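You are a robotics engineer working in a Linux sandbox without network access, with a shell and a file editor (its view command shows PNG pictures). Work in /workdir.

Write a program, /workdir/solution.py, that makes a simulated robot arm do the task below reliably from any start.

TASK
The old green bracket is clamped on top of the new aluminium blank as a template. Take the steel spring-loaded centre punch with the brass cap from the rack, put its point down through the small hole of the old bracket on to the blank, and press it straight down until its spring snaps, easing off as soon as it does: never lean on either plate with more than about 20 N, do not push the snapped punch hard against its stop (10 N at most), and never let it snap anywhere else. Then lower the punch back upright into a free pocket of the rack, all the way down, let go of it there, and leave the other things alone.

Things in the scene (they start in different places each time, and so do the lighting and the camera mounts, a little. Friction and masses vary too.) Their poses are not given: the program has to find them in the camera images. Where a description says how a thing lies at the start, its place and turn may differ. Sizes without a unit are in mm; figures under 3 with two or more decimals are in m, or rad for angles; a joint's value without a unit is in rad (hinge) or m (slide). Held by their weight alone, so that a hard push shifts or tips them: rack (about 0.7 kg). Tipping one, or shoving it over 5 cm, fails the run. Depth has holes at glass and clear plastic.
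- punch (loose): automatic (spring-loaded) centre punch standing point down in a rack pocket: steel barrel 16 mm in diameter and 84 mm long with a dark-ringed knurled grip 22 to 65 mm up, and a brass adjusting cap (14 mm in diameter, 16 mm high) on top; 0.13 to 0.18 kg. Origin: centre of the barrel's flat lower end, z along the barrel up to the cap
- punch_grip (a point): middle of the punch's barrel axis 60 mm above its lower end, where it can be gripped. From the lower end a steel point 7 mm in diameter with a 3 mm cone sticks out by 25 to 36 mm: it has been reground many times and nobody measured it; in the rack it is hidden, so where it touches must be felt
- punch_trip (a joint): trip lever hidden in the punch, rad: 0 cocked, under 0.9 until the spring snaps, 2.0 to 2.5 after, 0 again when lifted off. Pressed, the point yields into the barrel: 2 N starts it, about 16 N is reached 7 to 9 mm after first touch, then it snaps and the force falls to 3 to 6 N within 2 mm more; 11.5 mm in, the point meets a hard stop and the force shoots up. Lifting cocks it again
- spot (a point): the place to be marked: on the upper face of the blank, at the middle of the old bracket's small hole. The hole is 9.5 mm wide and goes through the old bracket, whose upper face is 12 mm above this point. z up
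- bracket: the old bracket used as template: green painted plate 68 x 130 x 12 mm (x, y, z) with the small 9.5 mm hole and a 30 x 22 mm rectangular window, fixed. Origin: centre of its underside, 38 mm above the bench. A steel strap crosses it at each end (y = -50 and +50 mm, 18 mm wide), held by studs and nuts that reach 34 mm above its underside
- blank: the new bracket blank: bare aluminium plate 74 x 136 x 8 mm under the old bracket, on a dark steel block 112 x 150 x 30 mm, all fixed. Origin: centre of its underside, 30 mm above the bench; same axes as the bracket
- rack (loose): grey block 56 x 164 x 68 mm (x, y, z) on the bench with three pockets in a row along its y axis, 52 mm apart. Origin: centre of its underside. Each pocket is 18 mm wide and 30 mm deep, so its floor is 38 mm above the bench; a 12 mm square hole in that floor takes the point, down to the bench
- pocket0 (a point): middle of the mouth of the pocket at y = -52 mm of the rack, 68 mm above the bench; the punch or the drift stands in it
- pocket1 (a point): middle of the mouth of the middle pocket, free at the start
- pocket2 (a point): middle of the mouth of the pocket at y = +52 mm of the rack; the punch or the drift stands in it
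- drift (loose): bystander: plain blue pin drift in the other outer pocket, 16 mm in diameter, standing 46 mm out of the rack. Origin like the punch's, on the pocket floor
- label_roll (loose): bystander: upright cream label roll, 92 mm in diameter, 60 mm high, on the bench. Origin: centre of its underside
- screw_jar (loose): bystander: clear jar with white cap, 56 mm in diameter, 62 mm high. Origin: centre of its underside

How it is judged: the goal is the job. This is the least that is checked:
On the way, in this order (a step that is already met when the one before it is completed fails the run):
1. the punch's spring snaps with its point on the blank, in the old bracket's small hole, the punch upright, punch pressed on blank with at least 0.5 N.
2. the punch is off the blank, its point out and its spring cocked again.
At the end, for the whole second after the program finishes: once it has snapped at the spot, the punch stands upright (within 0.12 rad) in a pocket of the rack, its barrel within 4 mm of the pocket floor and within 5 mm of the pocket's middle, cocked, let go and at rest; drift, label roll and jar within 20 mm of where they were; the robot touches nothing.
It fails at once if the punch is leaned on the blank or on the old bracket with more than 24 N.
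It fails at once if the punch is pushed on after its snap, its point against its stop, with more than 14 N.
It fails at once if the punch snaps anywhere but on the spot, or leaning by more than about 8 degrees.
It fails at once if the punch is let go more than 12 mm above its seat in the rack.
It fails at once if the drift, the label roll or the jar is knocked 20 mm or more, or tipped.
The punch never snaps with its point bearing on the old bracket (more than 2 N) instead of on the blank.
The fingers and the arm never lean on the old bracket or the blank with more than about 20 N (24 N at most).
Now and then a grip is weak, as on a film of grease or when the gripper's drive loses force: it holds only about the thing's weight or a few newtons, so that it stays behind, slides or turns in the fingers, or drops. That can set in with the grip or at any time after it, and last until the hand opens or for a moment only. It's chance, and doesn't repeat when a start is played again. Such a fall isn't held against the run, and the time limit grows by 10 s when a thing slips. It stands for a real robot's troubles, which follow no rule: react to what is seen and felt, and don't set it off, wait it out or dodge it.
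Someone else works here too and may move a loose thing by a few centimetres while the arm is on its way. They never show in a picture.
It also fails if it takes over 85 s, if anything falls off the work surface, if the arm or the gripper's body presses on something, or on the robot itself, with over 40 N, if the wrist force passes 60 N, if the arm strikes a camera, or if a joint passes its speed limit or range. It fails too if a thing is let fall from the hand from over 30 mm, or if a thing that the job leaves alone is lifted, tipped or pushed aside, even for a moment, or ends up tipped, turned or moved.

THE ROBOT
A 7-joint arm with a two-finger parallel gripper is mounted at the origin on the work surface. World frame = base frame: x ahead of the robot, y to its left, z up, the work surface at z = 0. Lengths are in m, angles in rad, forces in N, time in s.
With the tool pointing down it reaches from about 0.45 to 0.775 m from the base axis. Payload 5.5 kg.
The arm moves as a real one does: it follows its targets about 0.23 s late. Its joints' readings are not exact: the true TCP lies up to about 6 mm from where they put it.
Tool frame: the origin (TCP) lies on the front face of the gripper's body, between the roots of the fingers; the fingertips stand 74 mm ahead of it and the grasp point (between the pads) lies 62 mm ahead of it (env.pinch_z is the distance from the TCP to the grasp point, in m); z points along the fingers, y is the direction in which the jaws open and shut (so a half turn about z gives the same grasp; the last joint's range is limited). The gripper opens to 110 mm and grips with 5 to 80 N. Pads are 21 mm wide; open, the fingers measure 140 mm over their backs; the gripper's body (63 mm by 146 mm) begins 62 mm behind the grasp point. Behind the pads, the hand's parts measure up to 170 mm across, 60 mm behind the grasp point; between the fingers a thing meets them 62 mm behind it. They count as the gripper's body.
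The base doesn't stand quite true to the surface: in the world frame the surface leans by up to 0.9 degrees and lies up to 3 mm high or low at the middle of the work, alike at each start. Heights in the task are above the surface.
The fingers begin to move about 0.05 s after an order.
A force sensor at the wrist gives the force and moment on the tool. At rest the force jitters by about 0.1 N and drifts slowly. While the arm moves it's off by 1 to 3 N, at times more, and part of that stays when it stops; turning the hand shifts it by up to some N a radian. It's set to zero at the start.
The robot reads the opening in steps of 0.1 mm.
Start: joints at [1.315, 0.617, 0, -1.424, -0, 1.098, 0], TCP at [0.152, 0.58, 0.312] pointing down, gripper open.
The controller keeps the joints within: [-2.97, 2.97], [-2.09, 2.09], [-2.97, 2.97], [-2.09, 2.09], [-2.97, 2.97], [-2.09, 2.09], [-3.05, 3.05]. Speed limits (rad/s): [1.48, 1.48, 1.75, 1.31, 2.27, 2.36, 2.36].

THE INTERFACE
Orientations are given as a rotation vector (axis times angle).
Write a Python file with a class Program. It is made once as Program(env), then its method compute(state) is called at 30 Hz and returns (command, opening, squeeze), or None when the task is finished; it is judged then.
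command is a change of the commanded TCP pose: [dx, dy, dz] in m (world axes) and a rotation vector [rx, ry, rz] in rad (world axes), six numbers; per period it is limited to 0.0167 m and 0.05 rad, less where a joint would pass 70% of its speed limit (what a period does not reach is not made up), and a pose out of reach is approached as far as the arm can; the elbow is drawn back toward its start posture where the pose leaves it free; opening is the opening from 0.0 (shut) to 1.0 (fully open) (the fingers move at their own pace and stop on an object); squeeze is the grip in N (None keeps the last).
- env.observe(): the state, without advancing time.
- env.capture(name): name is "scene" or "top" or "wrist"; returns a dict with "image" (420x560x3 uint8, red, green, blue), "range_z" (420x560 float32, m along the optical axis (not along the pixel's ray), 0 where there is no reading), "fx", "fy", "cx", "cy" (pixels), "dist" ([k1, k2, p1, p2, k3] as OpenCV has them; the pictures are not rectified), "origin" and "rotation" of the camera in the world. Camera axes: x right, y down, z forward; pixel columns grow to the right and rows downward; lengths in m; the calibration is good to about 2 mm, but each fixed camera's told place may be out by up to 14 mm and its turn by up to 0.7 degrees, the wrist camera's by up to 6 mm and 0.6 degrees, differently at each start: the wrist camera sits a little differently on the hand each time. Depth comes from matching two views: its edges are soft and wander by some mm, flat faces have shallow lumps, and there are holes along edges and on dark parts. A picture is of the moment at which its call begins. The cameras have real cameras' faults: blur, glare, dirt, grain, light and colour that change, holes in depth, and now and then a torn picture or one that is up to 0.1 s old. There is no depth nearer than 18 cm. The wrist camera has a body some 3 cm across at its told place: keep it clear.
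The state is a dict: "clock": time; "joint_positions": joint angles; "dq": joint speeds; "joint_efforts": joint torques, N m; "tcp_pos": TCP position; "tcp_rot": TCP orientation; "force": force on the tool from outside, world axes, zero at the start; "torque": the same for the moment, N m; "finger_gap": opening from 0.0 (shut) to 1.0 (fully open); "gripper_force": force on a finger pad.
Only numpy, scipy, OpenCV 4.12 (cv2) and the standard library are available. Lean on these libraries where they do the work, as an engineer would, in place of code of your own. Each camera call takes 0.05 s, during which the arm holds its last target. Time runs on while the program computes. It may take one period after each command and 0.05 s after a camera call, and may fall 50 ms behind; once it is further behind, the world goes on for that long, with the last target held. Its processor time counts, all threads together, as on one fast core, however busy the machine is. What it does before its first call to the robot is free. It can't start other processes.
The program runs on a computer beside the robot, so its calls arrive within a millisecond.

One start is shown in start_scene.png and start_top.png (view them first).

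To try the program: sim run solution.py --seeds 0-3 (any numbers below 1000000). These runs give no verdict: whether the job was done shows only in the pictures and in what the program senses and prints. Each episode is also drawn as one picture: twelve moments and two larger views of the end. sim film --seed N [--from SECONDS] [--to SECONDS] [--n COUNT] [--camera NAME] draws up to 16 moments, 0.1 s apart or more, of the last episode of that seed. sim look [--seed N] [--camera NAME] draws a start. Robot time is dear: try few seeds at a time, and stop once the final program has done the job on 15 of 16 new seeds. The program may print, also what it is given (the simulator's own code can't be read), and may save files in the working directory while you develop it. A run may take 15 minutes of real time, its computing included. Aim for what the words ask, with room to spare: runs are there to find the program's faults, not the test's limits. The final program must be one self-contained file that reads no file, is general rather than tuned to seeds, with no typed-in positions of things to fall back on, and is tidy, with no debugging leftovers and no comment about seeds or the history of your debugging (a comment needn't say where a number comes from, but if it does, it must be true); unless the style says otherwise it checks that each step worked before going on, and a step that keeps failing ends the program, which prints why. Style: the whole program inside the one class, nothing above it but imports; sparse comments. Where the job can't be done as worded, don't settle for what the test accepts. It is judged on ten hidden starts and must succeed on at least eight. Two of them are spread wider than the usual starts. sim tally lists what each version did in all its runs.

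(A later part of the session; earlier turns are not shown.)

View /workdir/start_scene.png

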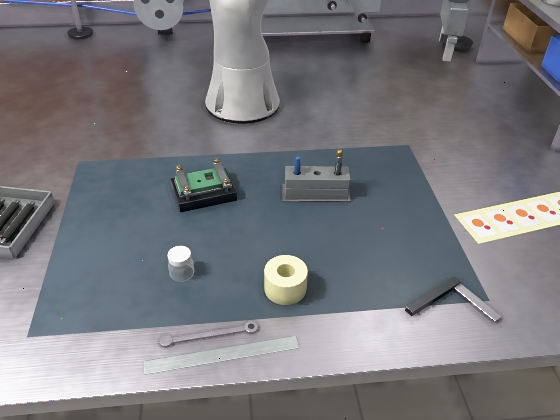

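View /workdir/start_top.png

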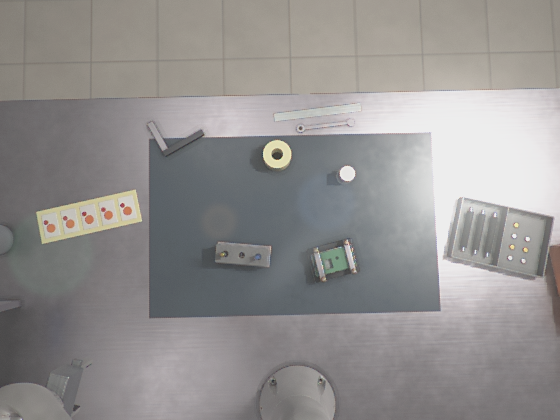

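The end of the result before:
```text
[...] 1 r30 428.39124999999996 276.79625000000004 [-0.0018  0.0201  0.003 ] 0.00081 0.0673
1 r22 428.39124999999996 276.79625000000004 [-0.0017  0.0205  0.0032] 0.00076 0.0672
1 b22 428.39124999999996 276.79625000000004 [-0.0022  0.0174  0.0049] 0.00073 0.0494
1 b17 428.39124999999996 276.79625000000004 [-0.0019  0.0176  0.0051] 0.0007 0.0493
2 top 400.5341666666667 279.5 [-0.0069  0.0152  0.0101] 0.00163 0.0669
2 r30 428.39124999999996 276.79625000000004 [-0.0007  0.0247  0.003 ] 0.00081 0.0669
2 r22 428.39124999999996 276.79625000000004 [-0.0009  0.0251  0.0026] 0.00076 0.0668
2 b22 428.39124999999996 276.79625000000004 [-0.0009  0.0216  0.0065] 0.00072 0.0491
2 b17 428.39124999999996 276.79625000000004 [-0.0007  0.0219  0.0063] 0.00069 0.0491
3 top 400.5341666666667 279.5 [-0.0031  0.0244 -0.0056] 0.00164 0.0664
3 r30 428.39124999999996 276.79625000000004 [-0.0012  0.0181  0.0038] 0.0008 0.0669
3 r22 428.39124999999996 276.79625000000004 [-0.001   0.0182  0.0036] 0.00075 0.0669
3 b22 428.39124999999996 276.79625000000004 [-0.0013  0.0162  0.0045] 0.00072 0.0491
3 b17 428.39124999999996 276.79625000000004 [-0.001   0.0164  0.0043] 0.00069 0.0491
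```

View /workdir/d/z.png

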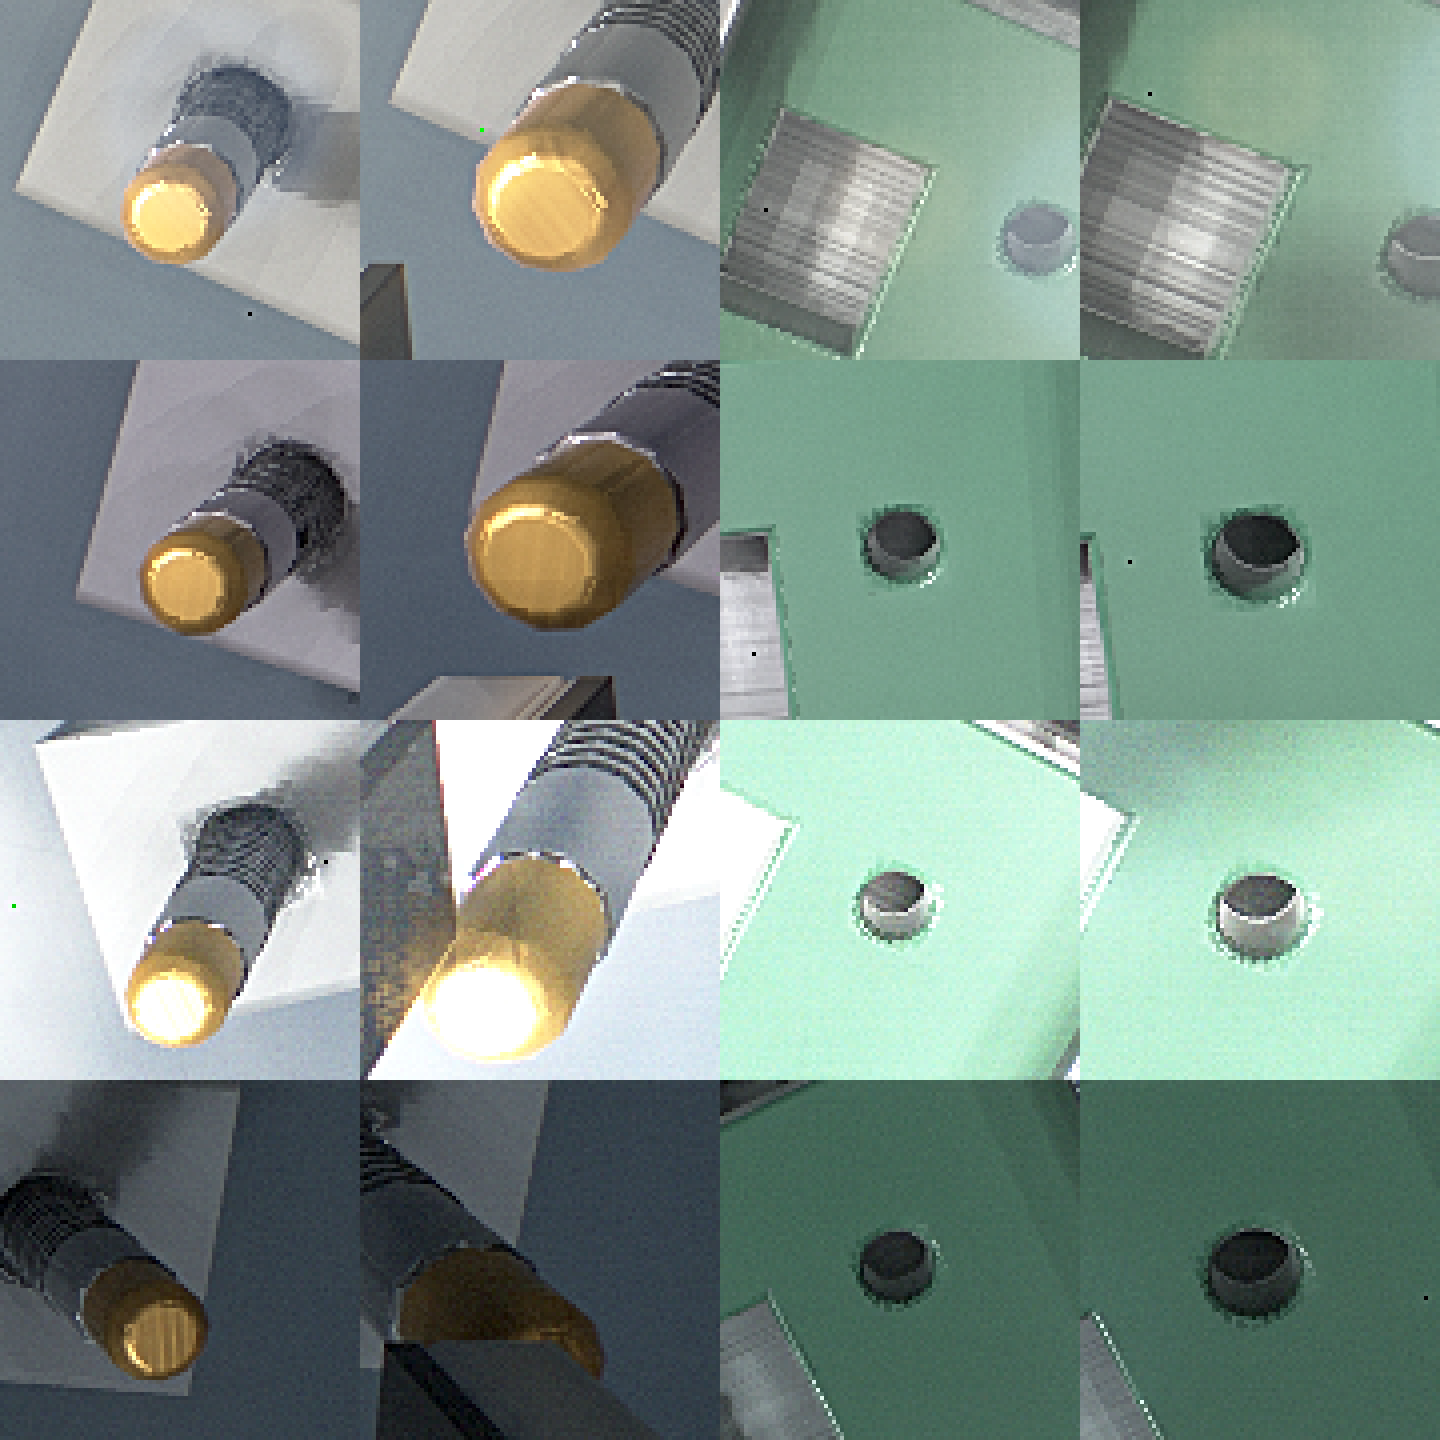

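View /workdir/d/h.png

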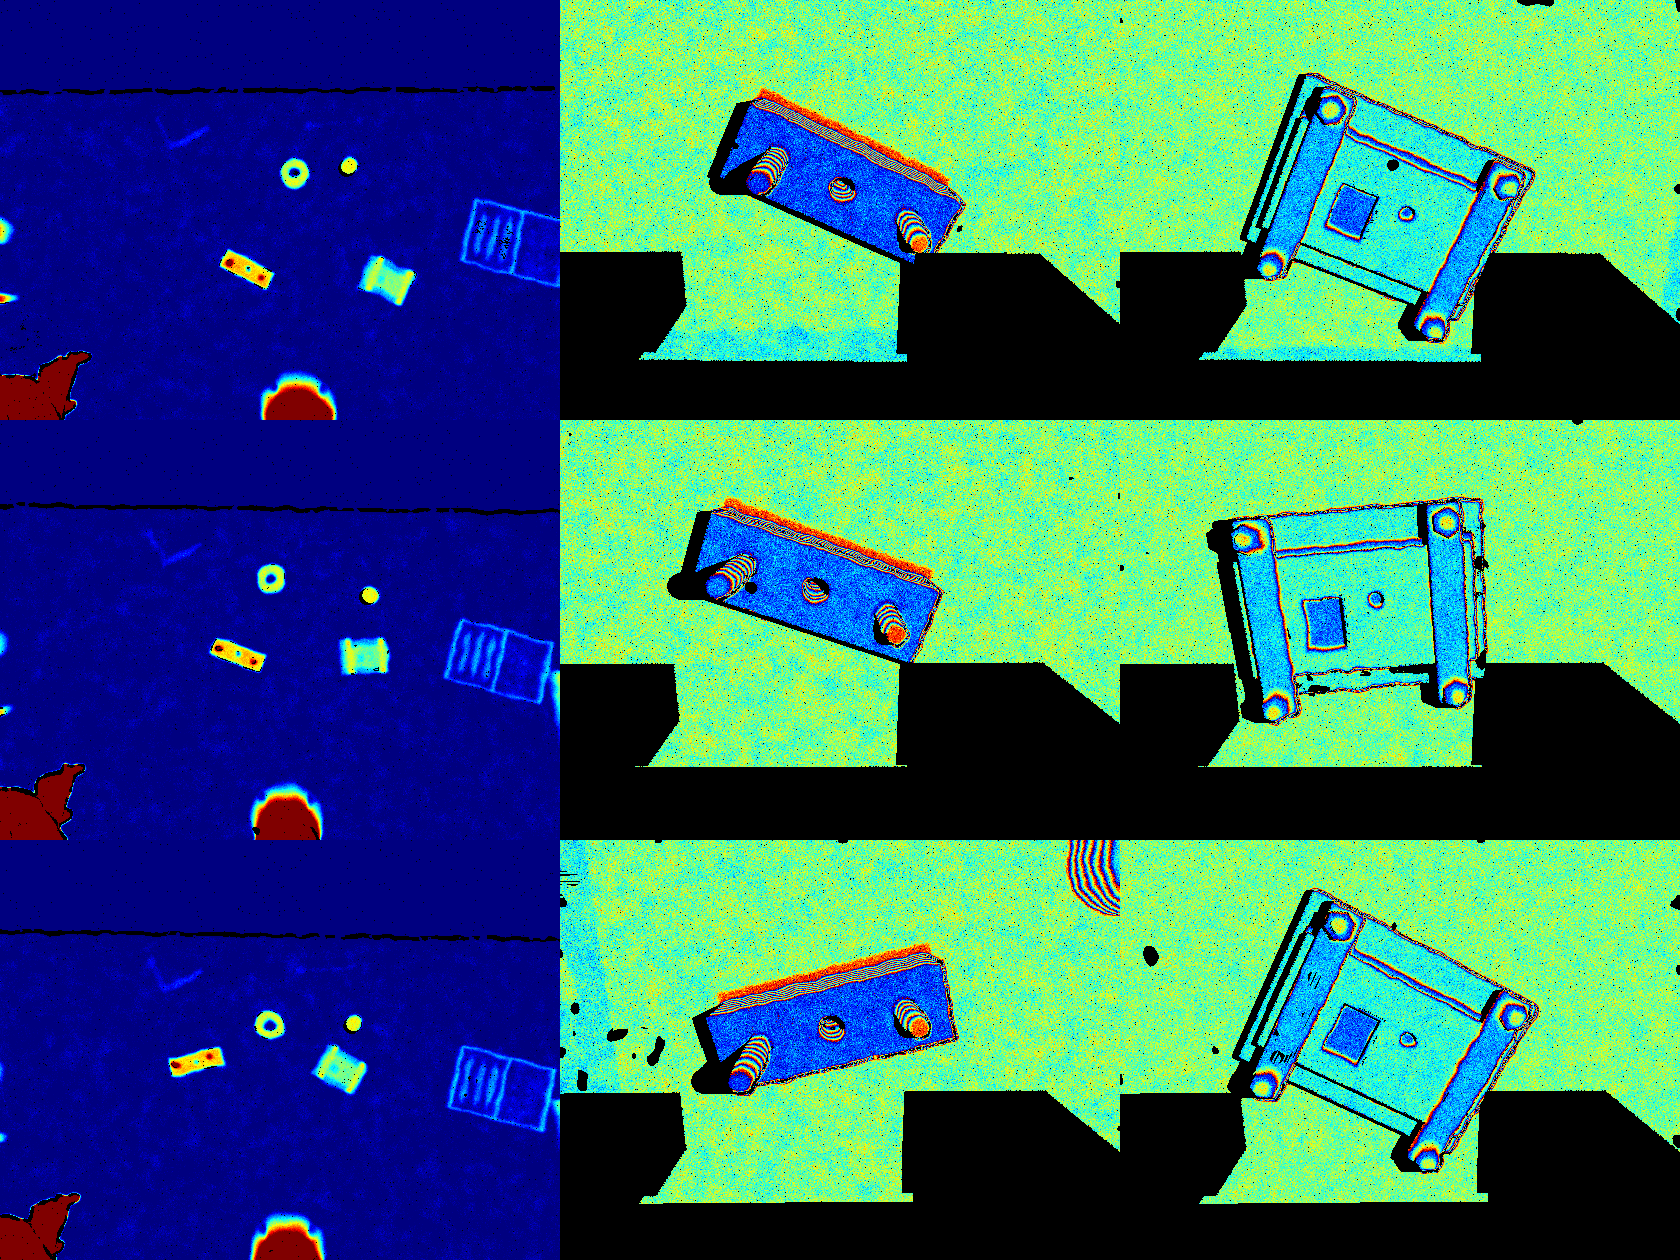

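```bash
cd /workdir; cat > solution.py <<'E'
from types import SimpleNamespace

import cv2
import numpy as np
from scipy.optimize import least_squares
from scipy.spatial.transform import Rotation


class Program:
    DT = 1 / 30
    MAX_GAP = 0.110
    MAT = 0.001
    PLATE_TOP = 0.050
    PLATE = 0.012
    HOLE_R = 0.00475
    RACK_TOP = 0.068
    POCKET_R = 0.009
    POCKET_DEPTH = 0.030
    POCKET_PITCH = 0.052
    CAP_MID = 0.091
    GRIP = 0.060
    POINT_MAX = 0.036
    SQUEEZE = 60.0

    class Failure(Exception):
        pass

    def __init__(self, env):
        self.env = env
        self.opening = 1.0
        self.squeeze = self.SQUEEZE
        self.cam_turn = np.eye(3)
        self.cam_shift = np.zeros(3)
        self.steps = self.job()

    def compute(self, state):
        self.state = state
        try:
            return next(self.steps, None)
        except self.Failure as why:
            print(f"Stopped: {why}")
            return None

    def note(self, *a):
        pass

    # Motion

    def sync(self):
        self.pos = np.array(self.state["tcp_pos"])
        self.rot = Rotation.from_rotvec(self.state["tcp_rot"])

    def step(self, shift=(0, 0, 0), turn=(0, 0, 0)):
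        self.pos = self.pos + shift
        self.rot = Rotation.from_rotvec(turn) * self.rot
        yield np.r_[shift, turn].astype(float), self.opening, self.squeeze

    def wait(self, seconds):
        for _ in range(round(seconds / self.DT)):
            yield from self.step()

    def settle(self):
        yield from self.wait(0.3)
        for _ in range(20):
            before = self.state["tcp_pos"]
            yield from self.step()
            if np.linalg.norm(self.state["tcp_pos"] - before) < 4e-5 and abs(self.state["dq"][6]) < 0.01:
                break

    def glide(self, pos, rot=None, speed=0.35):
        shift = pos - self.pos
        turn = np.zeros(3) if rot is None else (rot * self.rot.inv()).as_rotvec()
        far, angle = np.linalg.norm(shift), np.linalg.norm(turn)
        time = max(np.pi / 2 * max(far / speed, angle / 1.3), 2.2 * np.sqrt(far), 0.15)
        count = int(np.ceil(time / self.DT))
        for share in np.diff(1 - np.cos(np.linspace(0, np.pi, count + 1))) / 2:
            yield from self.step(shift * share, turn * share)

    def move(self, pos, rot=None, speed=0.35):
        rot = self.rot if rot is None else rot
        for _ in range(3):
            yield from self.glide(pos, rot, speed)
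            yield from self.settle()
            askew = (rot * Rotation.from_rotvec(self.state["tcp_rot"]).inv()).magnitude()
            if np.linalg.norm(self.state["tcp_pos"] - pos) < 0.0004 and askew < 0.002:
                return
            self.note("resync", self.state["tcp_pos"] - pos, askew)
            self.sync()
        if np.linalg.norm(self.pos - pos) > 0.003:
            raise self.Failure("the arm cannot reach a pose it needs")

    def wrench(self):
        return np.r_[self.state["force"], self.state["torque"]]

    def mean_wrench(self, count=6):
        total = np.zeros(6)
        for _ in range(count):
            yield from self.step()
            total += self.wrench()
        return total / count

    @staticmethod
    def level(up):
        return Rotation.from_rotvec(np.cross([0, 0, 1.0], up))

    def facing_down(self, up, yaw):
        return self.level(up) * Rotation.from_euler("yz", [np.pi, yaw])

    # Vision

    def view(self, name):
        shot = self.env.capture(name)
        K = np.array([[shot["fx"], 0, shot["cx"]], [0, shot["fy"], shot["cy"]], [0, 0, 1]])
        image, depth = shot["image"], shot["range_z"]
        if np.any(shot["dist"]):
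            maps = cv2.initUndistortRectifyMap(K, np.array(shot["dist"]), None, K, depth.shape[::-1], cv2.CV_32FC1)
            image, depth = cv2.remap(image, *maps, cv2.INTER_LINEAR), cv2.remap(depth, *maps, cv2.INTER_NEAREST)
        R, origin = Rotation.from_rotvec(shot["rotation"]).as_matrix(), np.array(shot["origin"])
        tool = Rotation.from_rotvec(self.state["tcp_rot"]).as_matrix()
        if name == "wrist":
            R, origin = tool @ self.cam_turn @ tool.T @ R, origin + tool @ self.cam_shift
        return SimpleNamespace(image=image, depth=depth, K=K, R=R, origin=origin, tool=tool)

    def survey(self, name):
        """A view with the bench plane fitted and the height of each pixel above it."""
        v = self.view(name)
        rows, cols = np.indices(v.depth.shape, dtype=np.float32)
        scaled = cv2.merge([cols * v.depth, rows * v.depth, v.depth])
        v.points = cv2.transform(scaled, np.c_[v.R @ np.linalg.inv(v.K), v.origin])
        some = v.points[::4, ::4][v.depth[::4, ::4] > 0].astype(float)
        some = some[(abs(some[:, 2]) < 0.04) & (np.hypot(some[:, 0], some[:, 1]) < 1.0)]
        if len(some) < 200:
            return None
        terms = np.c_[some[:, :2], np.ones(len(some))]
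        error = some[:, 2] - np.percentile(some[:, 2], 30)
        for band in (0.010, 0.005, 0.003, 0.002):
            near = abs(error) < band
            plane = np.linalg.lstsq(terms[near], some[near, 2], rcond=None)[0]
            error = some[:, 2] - terms @ plane
        v.up = np.r_[-plane[:2], 1] / np.linalg.norm(np.r_[plane[:2], 1])
        v.bench = plane[2] * v.up[2] - self.MAT
        v.height = cv2.transform(v.points, np.r_[v.up, -v.bench][None])
        v.height[v.depth == 0] = np.nan
        return v

    @staticmethod
    def at_height(v, point, height):
        return point + v.up * (v.bench + height - point @ v.up)

    def flatten(self, v, layer, centre, half, pitch, smooth=True):
        """Resample a layer on the level plane through centre; also gives the pixel-to-world map."""
        size = 2 * round(half / pitch) + 1
        axes = self.level(v.up).as_matrix()[:, :2] * pitch
        corner = centre - axes.sum(axis=1) * (size // 2)
        warp = v.K @ v.R.T @ np.c_[axes, corner - v.origin]
        flags = cv2.WARP_INVERSE_MAP | (cv2.INTER_LINEAR if smooth else cv2.INTER_NEAREST)
        flat = cv2.warpPerspective(layer, warp, (size, size), flags=flags)
        return flat.astype(np.float32), lambda pixel: corner + axes @ pixel

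    @staticmethod
    def ring_mean(layer, inner, outer):
        reach = int(np.ceil(outer))
        radius = np.hypot(*np.mgrid[-reach:reach + 1, -reach:reach + 1])
        kernel = ((radius >= inner) & (radius <= outer)).astype(np.float32)
        return cv2.filter2D(layer.astype(np.float32), -1, kernel / kernel.sum())

    def match_shape(self, v, centre, half, boxes, pitch):
        """Best place and turn of a stack of boxes (half x, half y, centre y, top) in the height map."""
        top = max(box[3] for box in boxes)
        flat, world = self.flatten(v, v.height, self.at_height(v, centre, top), half, pitch, smooth=False)
        known = (np.isfinite(flat) & (flat != 0)).astype(np.float32)
        flat = np.clip(np.nan_to_num(flat), -0.02, top + 0.03) * 100
        reach = round(0.1 / pitch)
        rows, cols = np.mgrid[-reach:reach + 1, -reach:reach + 1] * pitch
        disc = (np.hypot(rows, cols) <= 0.1).astype(np.float32)
        base = cv2.filter2D(flat ** 2 + 3 * (1 - known), -1, disc)
        best = (np.inf, None, None)
        for angle in np.radians(np.arange(0, 180, 10)):
            x = cols * np.cos(angle) + rows * np.sin(angle)
            y = rows * np.cos(angle) - cols * np.sin(angle)
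            model = np.zeros_like(disc)
            for half_x, half_y, mid_y, height in boxes:
                model[(abs(x) < half_x) & (abs(y - mid_y) < half_y)] = height * 100
            cost = base - 2 * cv2.filter2D(flat, -1, model) + cv2.filter2D(known, -1, model ** 2)
            low, _, pixel, _ = cv2.minMaxLoc(cost / (model ** 2).sum())
            if low < best[0]:
                best = (low, world(pixel), angle)
        self.note("match", best)
        return best[1] if best[0] < 0.4 else None

    def find_things(self, v):
        below = v.origin + v.R[:, 2] * v.origin[2] / -v.R[2, 2]
        fixture = [(0.056, 0.075, 0, 0.030), (0.034, 0.065, 0, self.PLATE_TOP),
                   (0.055, 0.009, -0.05, 0.058), (0.055, 0.009, 0.05, 0.058)]
        bracket = self.match_shape(v, below, 0.6, fixture, 0.006)
        rack = self.match_shape(v, below, 0.6, [(0.028, 0.082, 0, self.RACK_TOP)], 0.006)
        return None if bracket is None or rack is None else (bracket, rack)

    def fit_rim(self, layer, guess, radius, slack):
        """Centre of the circle across which the layer rises outward (pixels), or None."""
        angles = np.linspace(0, 2 * np.pi, 72, endpoint=False)
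        spokes = np.c_[np.cos(angles), np.sin(angles)]
        layer = cv2.GaussianBlur(layer, (0, 0), 1.5)
        centre = np.array(guess, float)
        for width in (slack, slack / 2):
            radii = np.arange(radius - width, radius + width, 0.25)
            grid = (centre + spokes[:, None] * radii[:, None]).astype(np.float32)
            out = spokes[:, None].astype(np.float32)
            rise = (cv2.remap(layer, grid + out, None, cv2.INTER_CUBIC)
                    - cv2.remap(layer, grid - out, None, cv2.INTER_CUBIC))
            edge = centre + spokes * radii[rise.argmax(axis=1), None]
            fit = least_squares(lambda c: np.linalg.norm(edge - c[:2], axis=1) - c[2],
                                np.r_[centre, radius], loss="cauchy", f_scale=0.7)
            centre = fit.x[:2]
        self.note("rim", fit.x[2] / radius, np.mean(abs(fit.fun) < 1.2), centre - guess)
        round_enough = np.mean(abs(fit.fun) < 1.2) > 0.6 and abs(fit.x[2] - radius) < 3
        return centre if round_enough else None

    def find_hole(self, v, near, half):
        centre = self.at_height(v, near, self.PLATE_TOP)
        height, world = self.flatten(v, v.height, centre, half, 0.001, smooth=False)
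        green = self.flatten(v, v.image, centre, half, 0.001)[0] @ np.float32([-0.6, 1, -0.4])
        plate = abs(height - self.PLATE_TOP) < 0.003
        if plate.sum() < 50:
            return None
        paint = np.clip(green / max(np.median(green[plate]), 5), 0, 1)
        solid = (plate + paint) / 2
        _, score, _, pixel = cv2.minMaxLoc(self.ring_mean(solid, 6, 9) ** 2 * (1 - self.ring_mean(solid, 0, 4)))
        self.note("hole", score)
        return self.refine_hole(v, world(pixel)) if score > 0.25 else None

    def refine_hole(self, v, near):
        pitch = 0.00025
        colour, world = self.flatten(v, v.image, near, 40 * pitch, pitch)
        pixel = self.fit_rim(colour @ np.float32([-0.6, 1, -0.4]), (40, 40), self.HOLE_R / pitch, 9)
        return None if pixel is None else world(pixel)

    @staticmethod
    def brass(colour):
        colour = cv2.GaussianBlur(colour.astype(np.float32), (0, 0), 0.8)
        return (colour[..., 0] - colour[..., 2]) / (colour[..., 0] + colour[..., 2] + 20)

    def find_cap(self, v, near, half):
        """Middle of the brass cap of the punch as it stands in the rack."""
        pitch = 0.0004
        centre = self.at_height(v, near, self.RACK_TOP - self.POCKET_DEPTH + self.CAP_MID)
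        colour, world = self.flatten(v, v.image, centre, half, pitch)
        mask = (self.brass(colour) > 0.13).astype(np.uint8)
        found = []
        for outline in cv2.findContours(mask, cv2.RETR_EXTERNAL, cv2.CHAIN_APPROX_SIMPLE)[0]:
            m = cv2.moments(cv2.convexHull(outline))
            if m["m00"] < 300:
                continue
            cap = world((m["m10"] / m["m00"], m["m01"] / m["m00"]))
            ray = cap - v.origin
            slant = np.linalg.norm(np.cross(ray, v.up)) / abs(ray @ v.up)
            misfit = m["m00"] * pitch ** 2 / (np.pi * 0.007 ** 2 + 0.014 ** 2 * slant) - 1
            self.note("cap", cap, misfit)
            if abs(misfit) < 0.3:
                found.append((abs(misfit), cap))
        return min(found, key=lambda f: f[0])[1] if found else None

    def find_pocket(self, v, near, half):
        """Mouth of the free pocket nearest to a point."""
        centre = self.at_height(v, near, self.RACK_TOP)
        height, world = self.flatten(v, v.height, centre, half, 0.001, smooth=False)
        top = abs(height - self.RACK_TOP) < 0.003
        sunk = ~(height > self.RACK_TOP - 0.003)
        score = self.ring_mean(top + 0.5 * np.isnan(height), 10, 15) * self.ring_mean(sunk, 0, 8.5)
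        peaks = np.argwhere((score > 0.62) & (score == cv2.dilate(score, np.ones((31, 31)))))
        self.note("pocket", [(world(p[::-1]), score[tuple(p)]) for p in peaks])
        pitch = 0.0003
        for guess in sorted((world(p[::-1]) for p in peaks), key=lambda p: np.linalg.norm(p - centre)):
            colour, fine = self.flatten(v, v.image, guess, 50 * pitch, pitch)
            pixel = self.fit_rim(colour.mean(axis=2), (50, 50), self.POCKET_R / pitch, 8)
            if pixel is not None:
                return fine(pixel)
        return None

    def look(self, camera, finder, *args):
        for _ in range(5):
            v = self.survey(camera)
            found = None if v is None else finder(v, *args)
            yield from self.step()
            if found is not None:
                return found, v
        raise self.Failure("not seen " + finder.__name__)

    # Job

    def calibrate(self, first, second):
        """Two sightings of the hole with the hand turned in between give the camera's seat on the hand."""
        def mismatch(x):
            turn = Rotation.from_rotvec([x[0], x[1], 0]).as_matrix()
            seen = []
            for hole, v in (first, second):
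                fix = v.tool @ turn @ v.tool.T
                seen.append(np.r_[v.origin + v.tool[:, :2] @ x[2:] + fix @ (hole - v.origin), fix @ v.up])
            return (seen[0] - seen[1]) * 1000

        fit = least_squares(mismatch, np.zeros(4))
        self.note("calib", fit.x, fit.fun)
        self.cam_turn = Rotation.from_rotvec(np.r_[fit.x[:2], 0]).as_matrix()
        self.cam_shift = np.r_[fit.x[2:], 0]

    def feel(self, direction, far, speed, limit, tare):
        for _ in range(int(far / speed / self.DT)):
            yield from self.step(direction * speed * self.DT)
            if (tare - self.wrench())[:3] @ direction > limit:
                return np.array(self.state["tcp_pos"])
        return None

    def job(self):
        self.sync()
        (bracket, rack), v = yield from self.look("top", self.find_things)
        up = np.array([0, 0, 1.0])
        yaw = (np.arctan2(bracket[1], bracket[0]) + np.arctan2(rack[1], rack[0])) / 2
        yield from self.move(bracket + up * 0.19, self.facing_down(up, yaw + 1.9), 0.45)
        hole, v = yield from self.look("wrist", self.find_hole, bracket, 0.07)
        yield from self.move(hole + up * 0.16)
        first = yield from self.look("wrist", self.find_hole, hole, 0.02)
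        yield from self.move(self.pos, self.facing_down(up, yaw))
        second = yield from self.look("wrist", self.find_hole, hole, 0.035)
        self.calibrate(first, second)
        hole, vh = yield from self.look("wrist", self.find_hole, hole, 0.035)
        self.note("HOLE", hole, vh.up)
        yield from self.glide(self.pos + up * 0.03)
        yield from self.move(rack + up * 0.22, self.facing_down(vh.up, yaw))
        cap, v = yield from self.look("wrist", self.find_cap, rack, 0.12)
        up = v.up
        yield from self.move(cap + up * 0.1, self.facing_down(up, yaw))
        cap, v = yield from self.look("wrist", self.find_cap, cap, 0.05)
        reach = self.env.pinch_z + self.GRIP
        seat = cap - up * self.CAP_MID
        self.opening = 0.4
        yield from self.move(seat + up * reach)
        self.view("wrist")
        self.note("close")
        self.opening = 0
        yield from self.wait(1.0)
        self.view("wrist")
        self.note("lift")
        yield from self.move(seat + up * (reach + 0.125))
        self.view("wrist")
        side = self.rot.apply([1, 0, 0])
        yield from self.glide(hole + vh.up * (reach + 0.113) + side * 0.01, self.facing_down(vh.up, yaw))
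        yield from self.move(hole + vh.up * (reach + 0.040) + side * 0.01)
        v = self.survey("wrist")
        self.note("HOLE2", self.refine_hole(v, hole), hole)
        tare = yield from self.mean_wrench()
        self.note("probe")
        touch = yield from self.feel(-vh.up, 0.025, 0.008, 1.2, tare)
        self.note("touch", (touch - hole) @ vh.up - reach)
        yield from self.glide(touch + vh.up * 0.003)
        yield from self.wait(0.2)
        mouth = touch - side * 0.01
        yield from self.move(mouth + vh.up * 0.003)
        tare = yield from self.mean_wrench()
        self.note("enter")
        hit = yield from self.feel(-vh.up, 0.011, 0.008, 1.2, tare)
        self.note("hit", hit)
        yield from self.settle()
        mid = self.pos
        for d in self.rot.apply([[1, 0, 0], [-1, 0, 0], [0, 1, 0], [0, -1, 0]]):
            tare = yield from self.mean_wrench()
            hit = yield from self.feel(d, 0.004, 0.0015, 1.0, tare)
            self.note("wall", None if hit is None else (hit - mid) @ d * 1000)
            yield from self.move(mid)
        tare = yield from self.mean_wrench()
        self.note("press")
        peak = 0
        for _ in range(160):
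            yield from self.step(-vh.up * 0.003 * self.DT)
            force = (self.wrench() - tare)[:3] @ vh.up
            peak = max(peak, force)
            if force > 20 or (peak > 10 and force < peak - 5):
                break
        self.note("snap", peak, force, (mouth - self.state["tcp_pos"]) @ vh.up)
        yield from self.wait(0.5)
        yield from self.glide(mouth + vh.up * 0.085)
        yield from self.glide(seat + up * (reach + 0.125) + side * 0.03, self.facing_down(up, yaw))
        yield from self.move(seat + up * (reach + 0.075) + side * 0.03)
        pocket, v = yield from self.look("wrist", self.find_pocket, seat, 0.08)
        self.note("POCKET", self.rot.inv().apply(pocket - seat - up * 0.03) * 1000)
        yield from self.move(seat + up * (reach + 0.075))
        yield from self.move(seat + up * (reach + 0.035))
        tare = yield from self.mean_wrench()
        self.note("insert")
        hit = yield from self.feel(-up, 0.045, 0.012, 3, tare)
        self.note("seated", (hit - seat) @ up - reach)
        yield from self.move(hit)
        self.opening = 0.5
        yield from self.wait(0.6)
        yield from self.move(self.pos + up * 0.08)
E
cat > hooks.py <<'E'


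import pickle, time, os
Base = Program
class Program(Base):
    def __init__(s, env):
        np.set_printoptions(precision=4, suppress=True, linewidth=200)
        s.L=dict(st=[],views=[],notes=[]); super().__init__(env)
    def note(s,*a):
        t=s.state['clock']; s.L['notes'].append((t,a)); print(f'{t:.2f}',*[round(float(x),4) if isinstance(x,(float,np.floating)) else x for x in a])
    def view(s,name):
        v=super().view(name); s.L['views'].append(dict(vars(v),t=s.state['clock'],name=name,tcp=s.state['tcp_pos'])); return v
    def dump(s):
        pickle.dump(s.L,open('d/run_SEED.pkl','wb'))
    def compute(s,st):
        try: r=super().compute(st)
        except Exception: s.dump(); raise
        s.L['st'].append(dict(st,cmd=s.pos.copy()))
        if r is None: s.dump()
        return r
E
cat > go.sh <<'E'
#!/bin/bash
for s in "$@"; do
 cat solution.py hooks.py $EXTRA | sed "s/SEED/$s/" > dev.py; sim run dev.py --seeds $s > d/log_$s.txt 2>&1; grep -v -E "${HIDE:-XXXX}|drawn|^1 run" d/log_$s.txt
done
E
chmod +x go.sh
cat > plot.py <<'E'
import pickle,sys,cv2,numpy as np
L=pickle.load(open(f'd/run_{sys.argv[1]}.pkl','rb')); t0,t1=map(float,sys.argv[2:4])
S=[s for s in L['st'] if t0<=s['clock']<=t1]; t=np.array([s['clock'] for s in S]); g=lambda k:np.array([s[k] for s in S]).reshape(len(S),-1)
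F=g('force');T=g('torque');P=g('tcp_pos')
pan=[('Fxy',F[:,:2]-F[0,:2]),('Fz',F[:,2:]-F[0,2]),('T',T-T[0]),('z',np.c_[P[:,2],g('cmd')[:,2]]*1e3),('gap',g('finger_gap')*110),('gf',g('gripper_force'))]
W,H=1500,190; im=np.full((H*len(pan),W,3),255,np.uint8); X=lambda t:(70+(t-t0)/(t1-t0)*(W-80))
for i,(n,Y) in enumerate(pan):
    lo,hi=Y.min(),Y.max()+1e-6; fy=lambda y:i*H+H-12-(y-lo)/(hi-lo)*(H-24)
    for y in np.linspace(lo,hi,5): cv2.line(im,(70,int(fy(y))),(W,int(fy(y))),(225,)*3); cv2.putText(im,f'{y:.2f}',(2,int(fy(y))+4),0,.4,(0,0,0))
    cv2.putText(im,n,(80,i*H+25),0,.6,(0,0,0))
    for k in range(Y.shape[1]): cv2.polylines(im,[np.c_[X(t),fy(Y[:,k])].astype(np.int32)],False,[(0,0,220),(0,150,0),(220,0,0)][k])
for k in range(int(t0)+1,int(t1)+1): cv2.putText(im,str(k),(int(X(k))-5,im.shape[0]-2),0,.4,(0,0,0))
for j,(tt,a) in enumerate(L['notes']):
    if t0<tt<t1: cv2.line(im,(int(X(tt)),0),(int(X(tt)),2000),(200,200,200)); cv2.putText(im,str(a[0]),(int(X(tt)),10+j%3*10),0,.4,(0,0,0))
cv2.imwrite('d/p.png',im)
E
cat > views.py <<'E'
import pickle,sys,cv2,numpy as np
L=pickle.load(open(f'd/run_{sys.argv[1]}.pkl','rb')); t0,t1=map(float,sys.argv[2:4])
V=[v for v in L['views'] if t0<=v['t']<=t1]
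if len(V)>12: V=[V[int(i)] for i in np.linspace(0,len(V)-1,12)]
ims=[cv2.putText(v['image'][...,::-1].copy(),f"{v['t']:.2f}",(5,20),0,.7,(0,0,255),2) for v in V]
while len(ims)%3: ims.append(ims[0]*0)
cv2.imwrite('d/v.png',np.vstack([np.hstack(ims[j:j+3]) for j in range(0,len(ims),3)]))
E
time ./go.sh 0 1
```

```text
seed 0: ran (53.05 s, 0.08 s of it while the program computed)
  peaks (forces smoothed over 0.04 s; joint_speed as a share of its limit): {'wrist_N': 24.0, 'joint_speed': 0.62}
  printed:
    0.00 match (0.05620160326361656, array([ 0.5727, -0.1607,  0.0646]), np.float64(2.6179938779914944))
    0.00 match (0.13120324909687042, array([0.5908, 0.2891, 0.0807]), np.float64(0.17453292519943295))
    4.13 hole 0.6557
    4.13 rim 1.0268 0.8194 [-0.4311 -4.2154]
    5.35 hole 0.7118
    5.35 rim 1.0013 0.8333 [ 0.6795 -2.6993]
    8.70 hole 0.859
    8.70 rim 1.0437 0.8889 [-1.2097  0.5502]
    8.78 calib [ 0.0086 -0.0031 -0.0022  0.0023] [ 0.     -0.      0.1798 -0.0002  0.0005  0.    ]
    8.78 hole 0.8713
    8.78 rim 1.054 0.9306 [-2.0285  3.2845]
    8.87 HOLE [ 0.573  -0.1739  0.0514] [-0.002  -0.0138  0.9999]
    12.00 cap [0.5751 0.3465 0.1388] -0.1308
    12.00 cap [0.6839 0.1738 0.1365] -0.2898
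    13.42 cap [0.575  0.3468 0.1387] -0.0902
    14.73 close
    15.78 lift
    20.98 rim 1.0492 0.9861 [ 0.2813 -1.1053]
    20.98 HOLE2 [ 0.5731 -0.1742  0.0514] [ 0.573  -0.1739  0.0514]
    21.23 probe
    22.57 touch 0.031
    23.93 enter
    25.30 hit None
    27.27 wall 1.7492
    29.40 wall 1.581
    31.00 wall 0.8823
    33.40 wall 2.1508
    34.17 press
    39.10 snap 16.4201 11.1536 0.0217
    43.80 pocket [(array([0.5881, 0.2987, 0.077 ]), np.float32(0.98178214)), (array([0.5751, 0.3477, 0.0777]), np.float32(0.9881628))]
    43.80 rim 1.0456 0.6944 [-0.5417  1.3569]
    43.88 POCKET [ 0.1671  0.4271 -0.0224]
    46.22 insert
    49.35 seated -0.0001
seed 1: ran (49.98 s, 0.07 s of it while the program computed)
  peaks (forces smoothed over 0.04 s; joint_speed as a share of its limit): {'wrist_N': 26.13, 'joint_speed': 0.59}
  printed:
    0.00 match (0.07637429982423782, array([ 0.6249, -0.083 ,  0.0489]), np.float64(0.5235987755982988))
    0.00 match (0.14921027421951294, array([0.607 , 0.2107, 0.0652]), np.float64(2.9670597283903604))
    3.62 hole 0.8398
    3.62 rim 1.0908 0.9028 [ 2.3885 -2.9485]
    4.81 hole 0.8287
    4.81 rim 1.0547 0.875 [ 3.9128 -3.5206]
    8.16 hole 0.9084
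    8.16 rim 1.0777 0.9028 [-1.7786 -0.0545]
    8.24 calib [ 0.0025 -0.0035 -0.0016 -0.0044] [ 0.     -0.      0.1794  0.0006  0.0008  0.    ]
    8.24 hole 0.9071
    8.24 rim 1.0852 0.9583 [-2.1744 -2.8359]
    8.32 HOLE [ 0.646  -0.1075  0.0514] [-0.0021 -0.0142  0.9999]
    11.19 cap [0.61   0.1444 0.1345] -0.1426
    12.61 cap [0.6098 0.1443 0.1343] -0.1271
    13.96 close
    15.01 lift
    19.01 rim 1.0789 0.9722 [ 0.0891 -1.0259]
    19.01 HOLE2 [ 0.646  -0.1078  0.0514] [ 0.646  -0.1075  0.0514]
    19.26 probe
    20.79 touch 0.0294
    22.12 enter
    23.49 hit None
    25.52 wall 1.8472
    27.46 wall 1.3266
    29.26 wall 1.2035
    31.52 wall 1.9429
    32.29 press
    37.23 snap 16.7403 10.8857 0.0217
    40.76 pocket [(array([0.611 , 0.1452, 0.0734]), np.float32(0.9925742)), (array([0.615 , 0.1962, 0.0742]), np.float32(0.9749285))]
    40.76 rim 1.0386 0.8472 [-3.4414  1.1484]
    40.84 POCKET [ 0.0077  0.3574 -0.0585]
    43.14 insert
    46.27 seated -0.0

real	2m3.493s
user	0m0.079s
sys	0m0.020s
```

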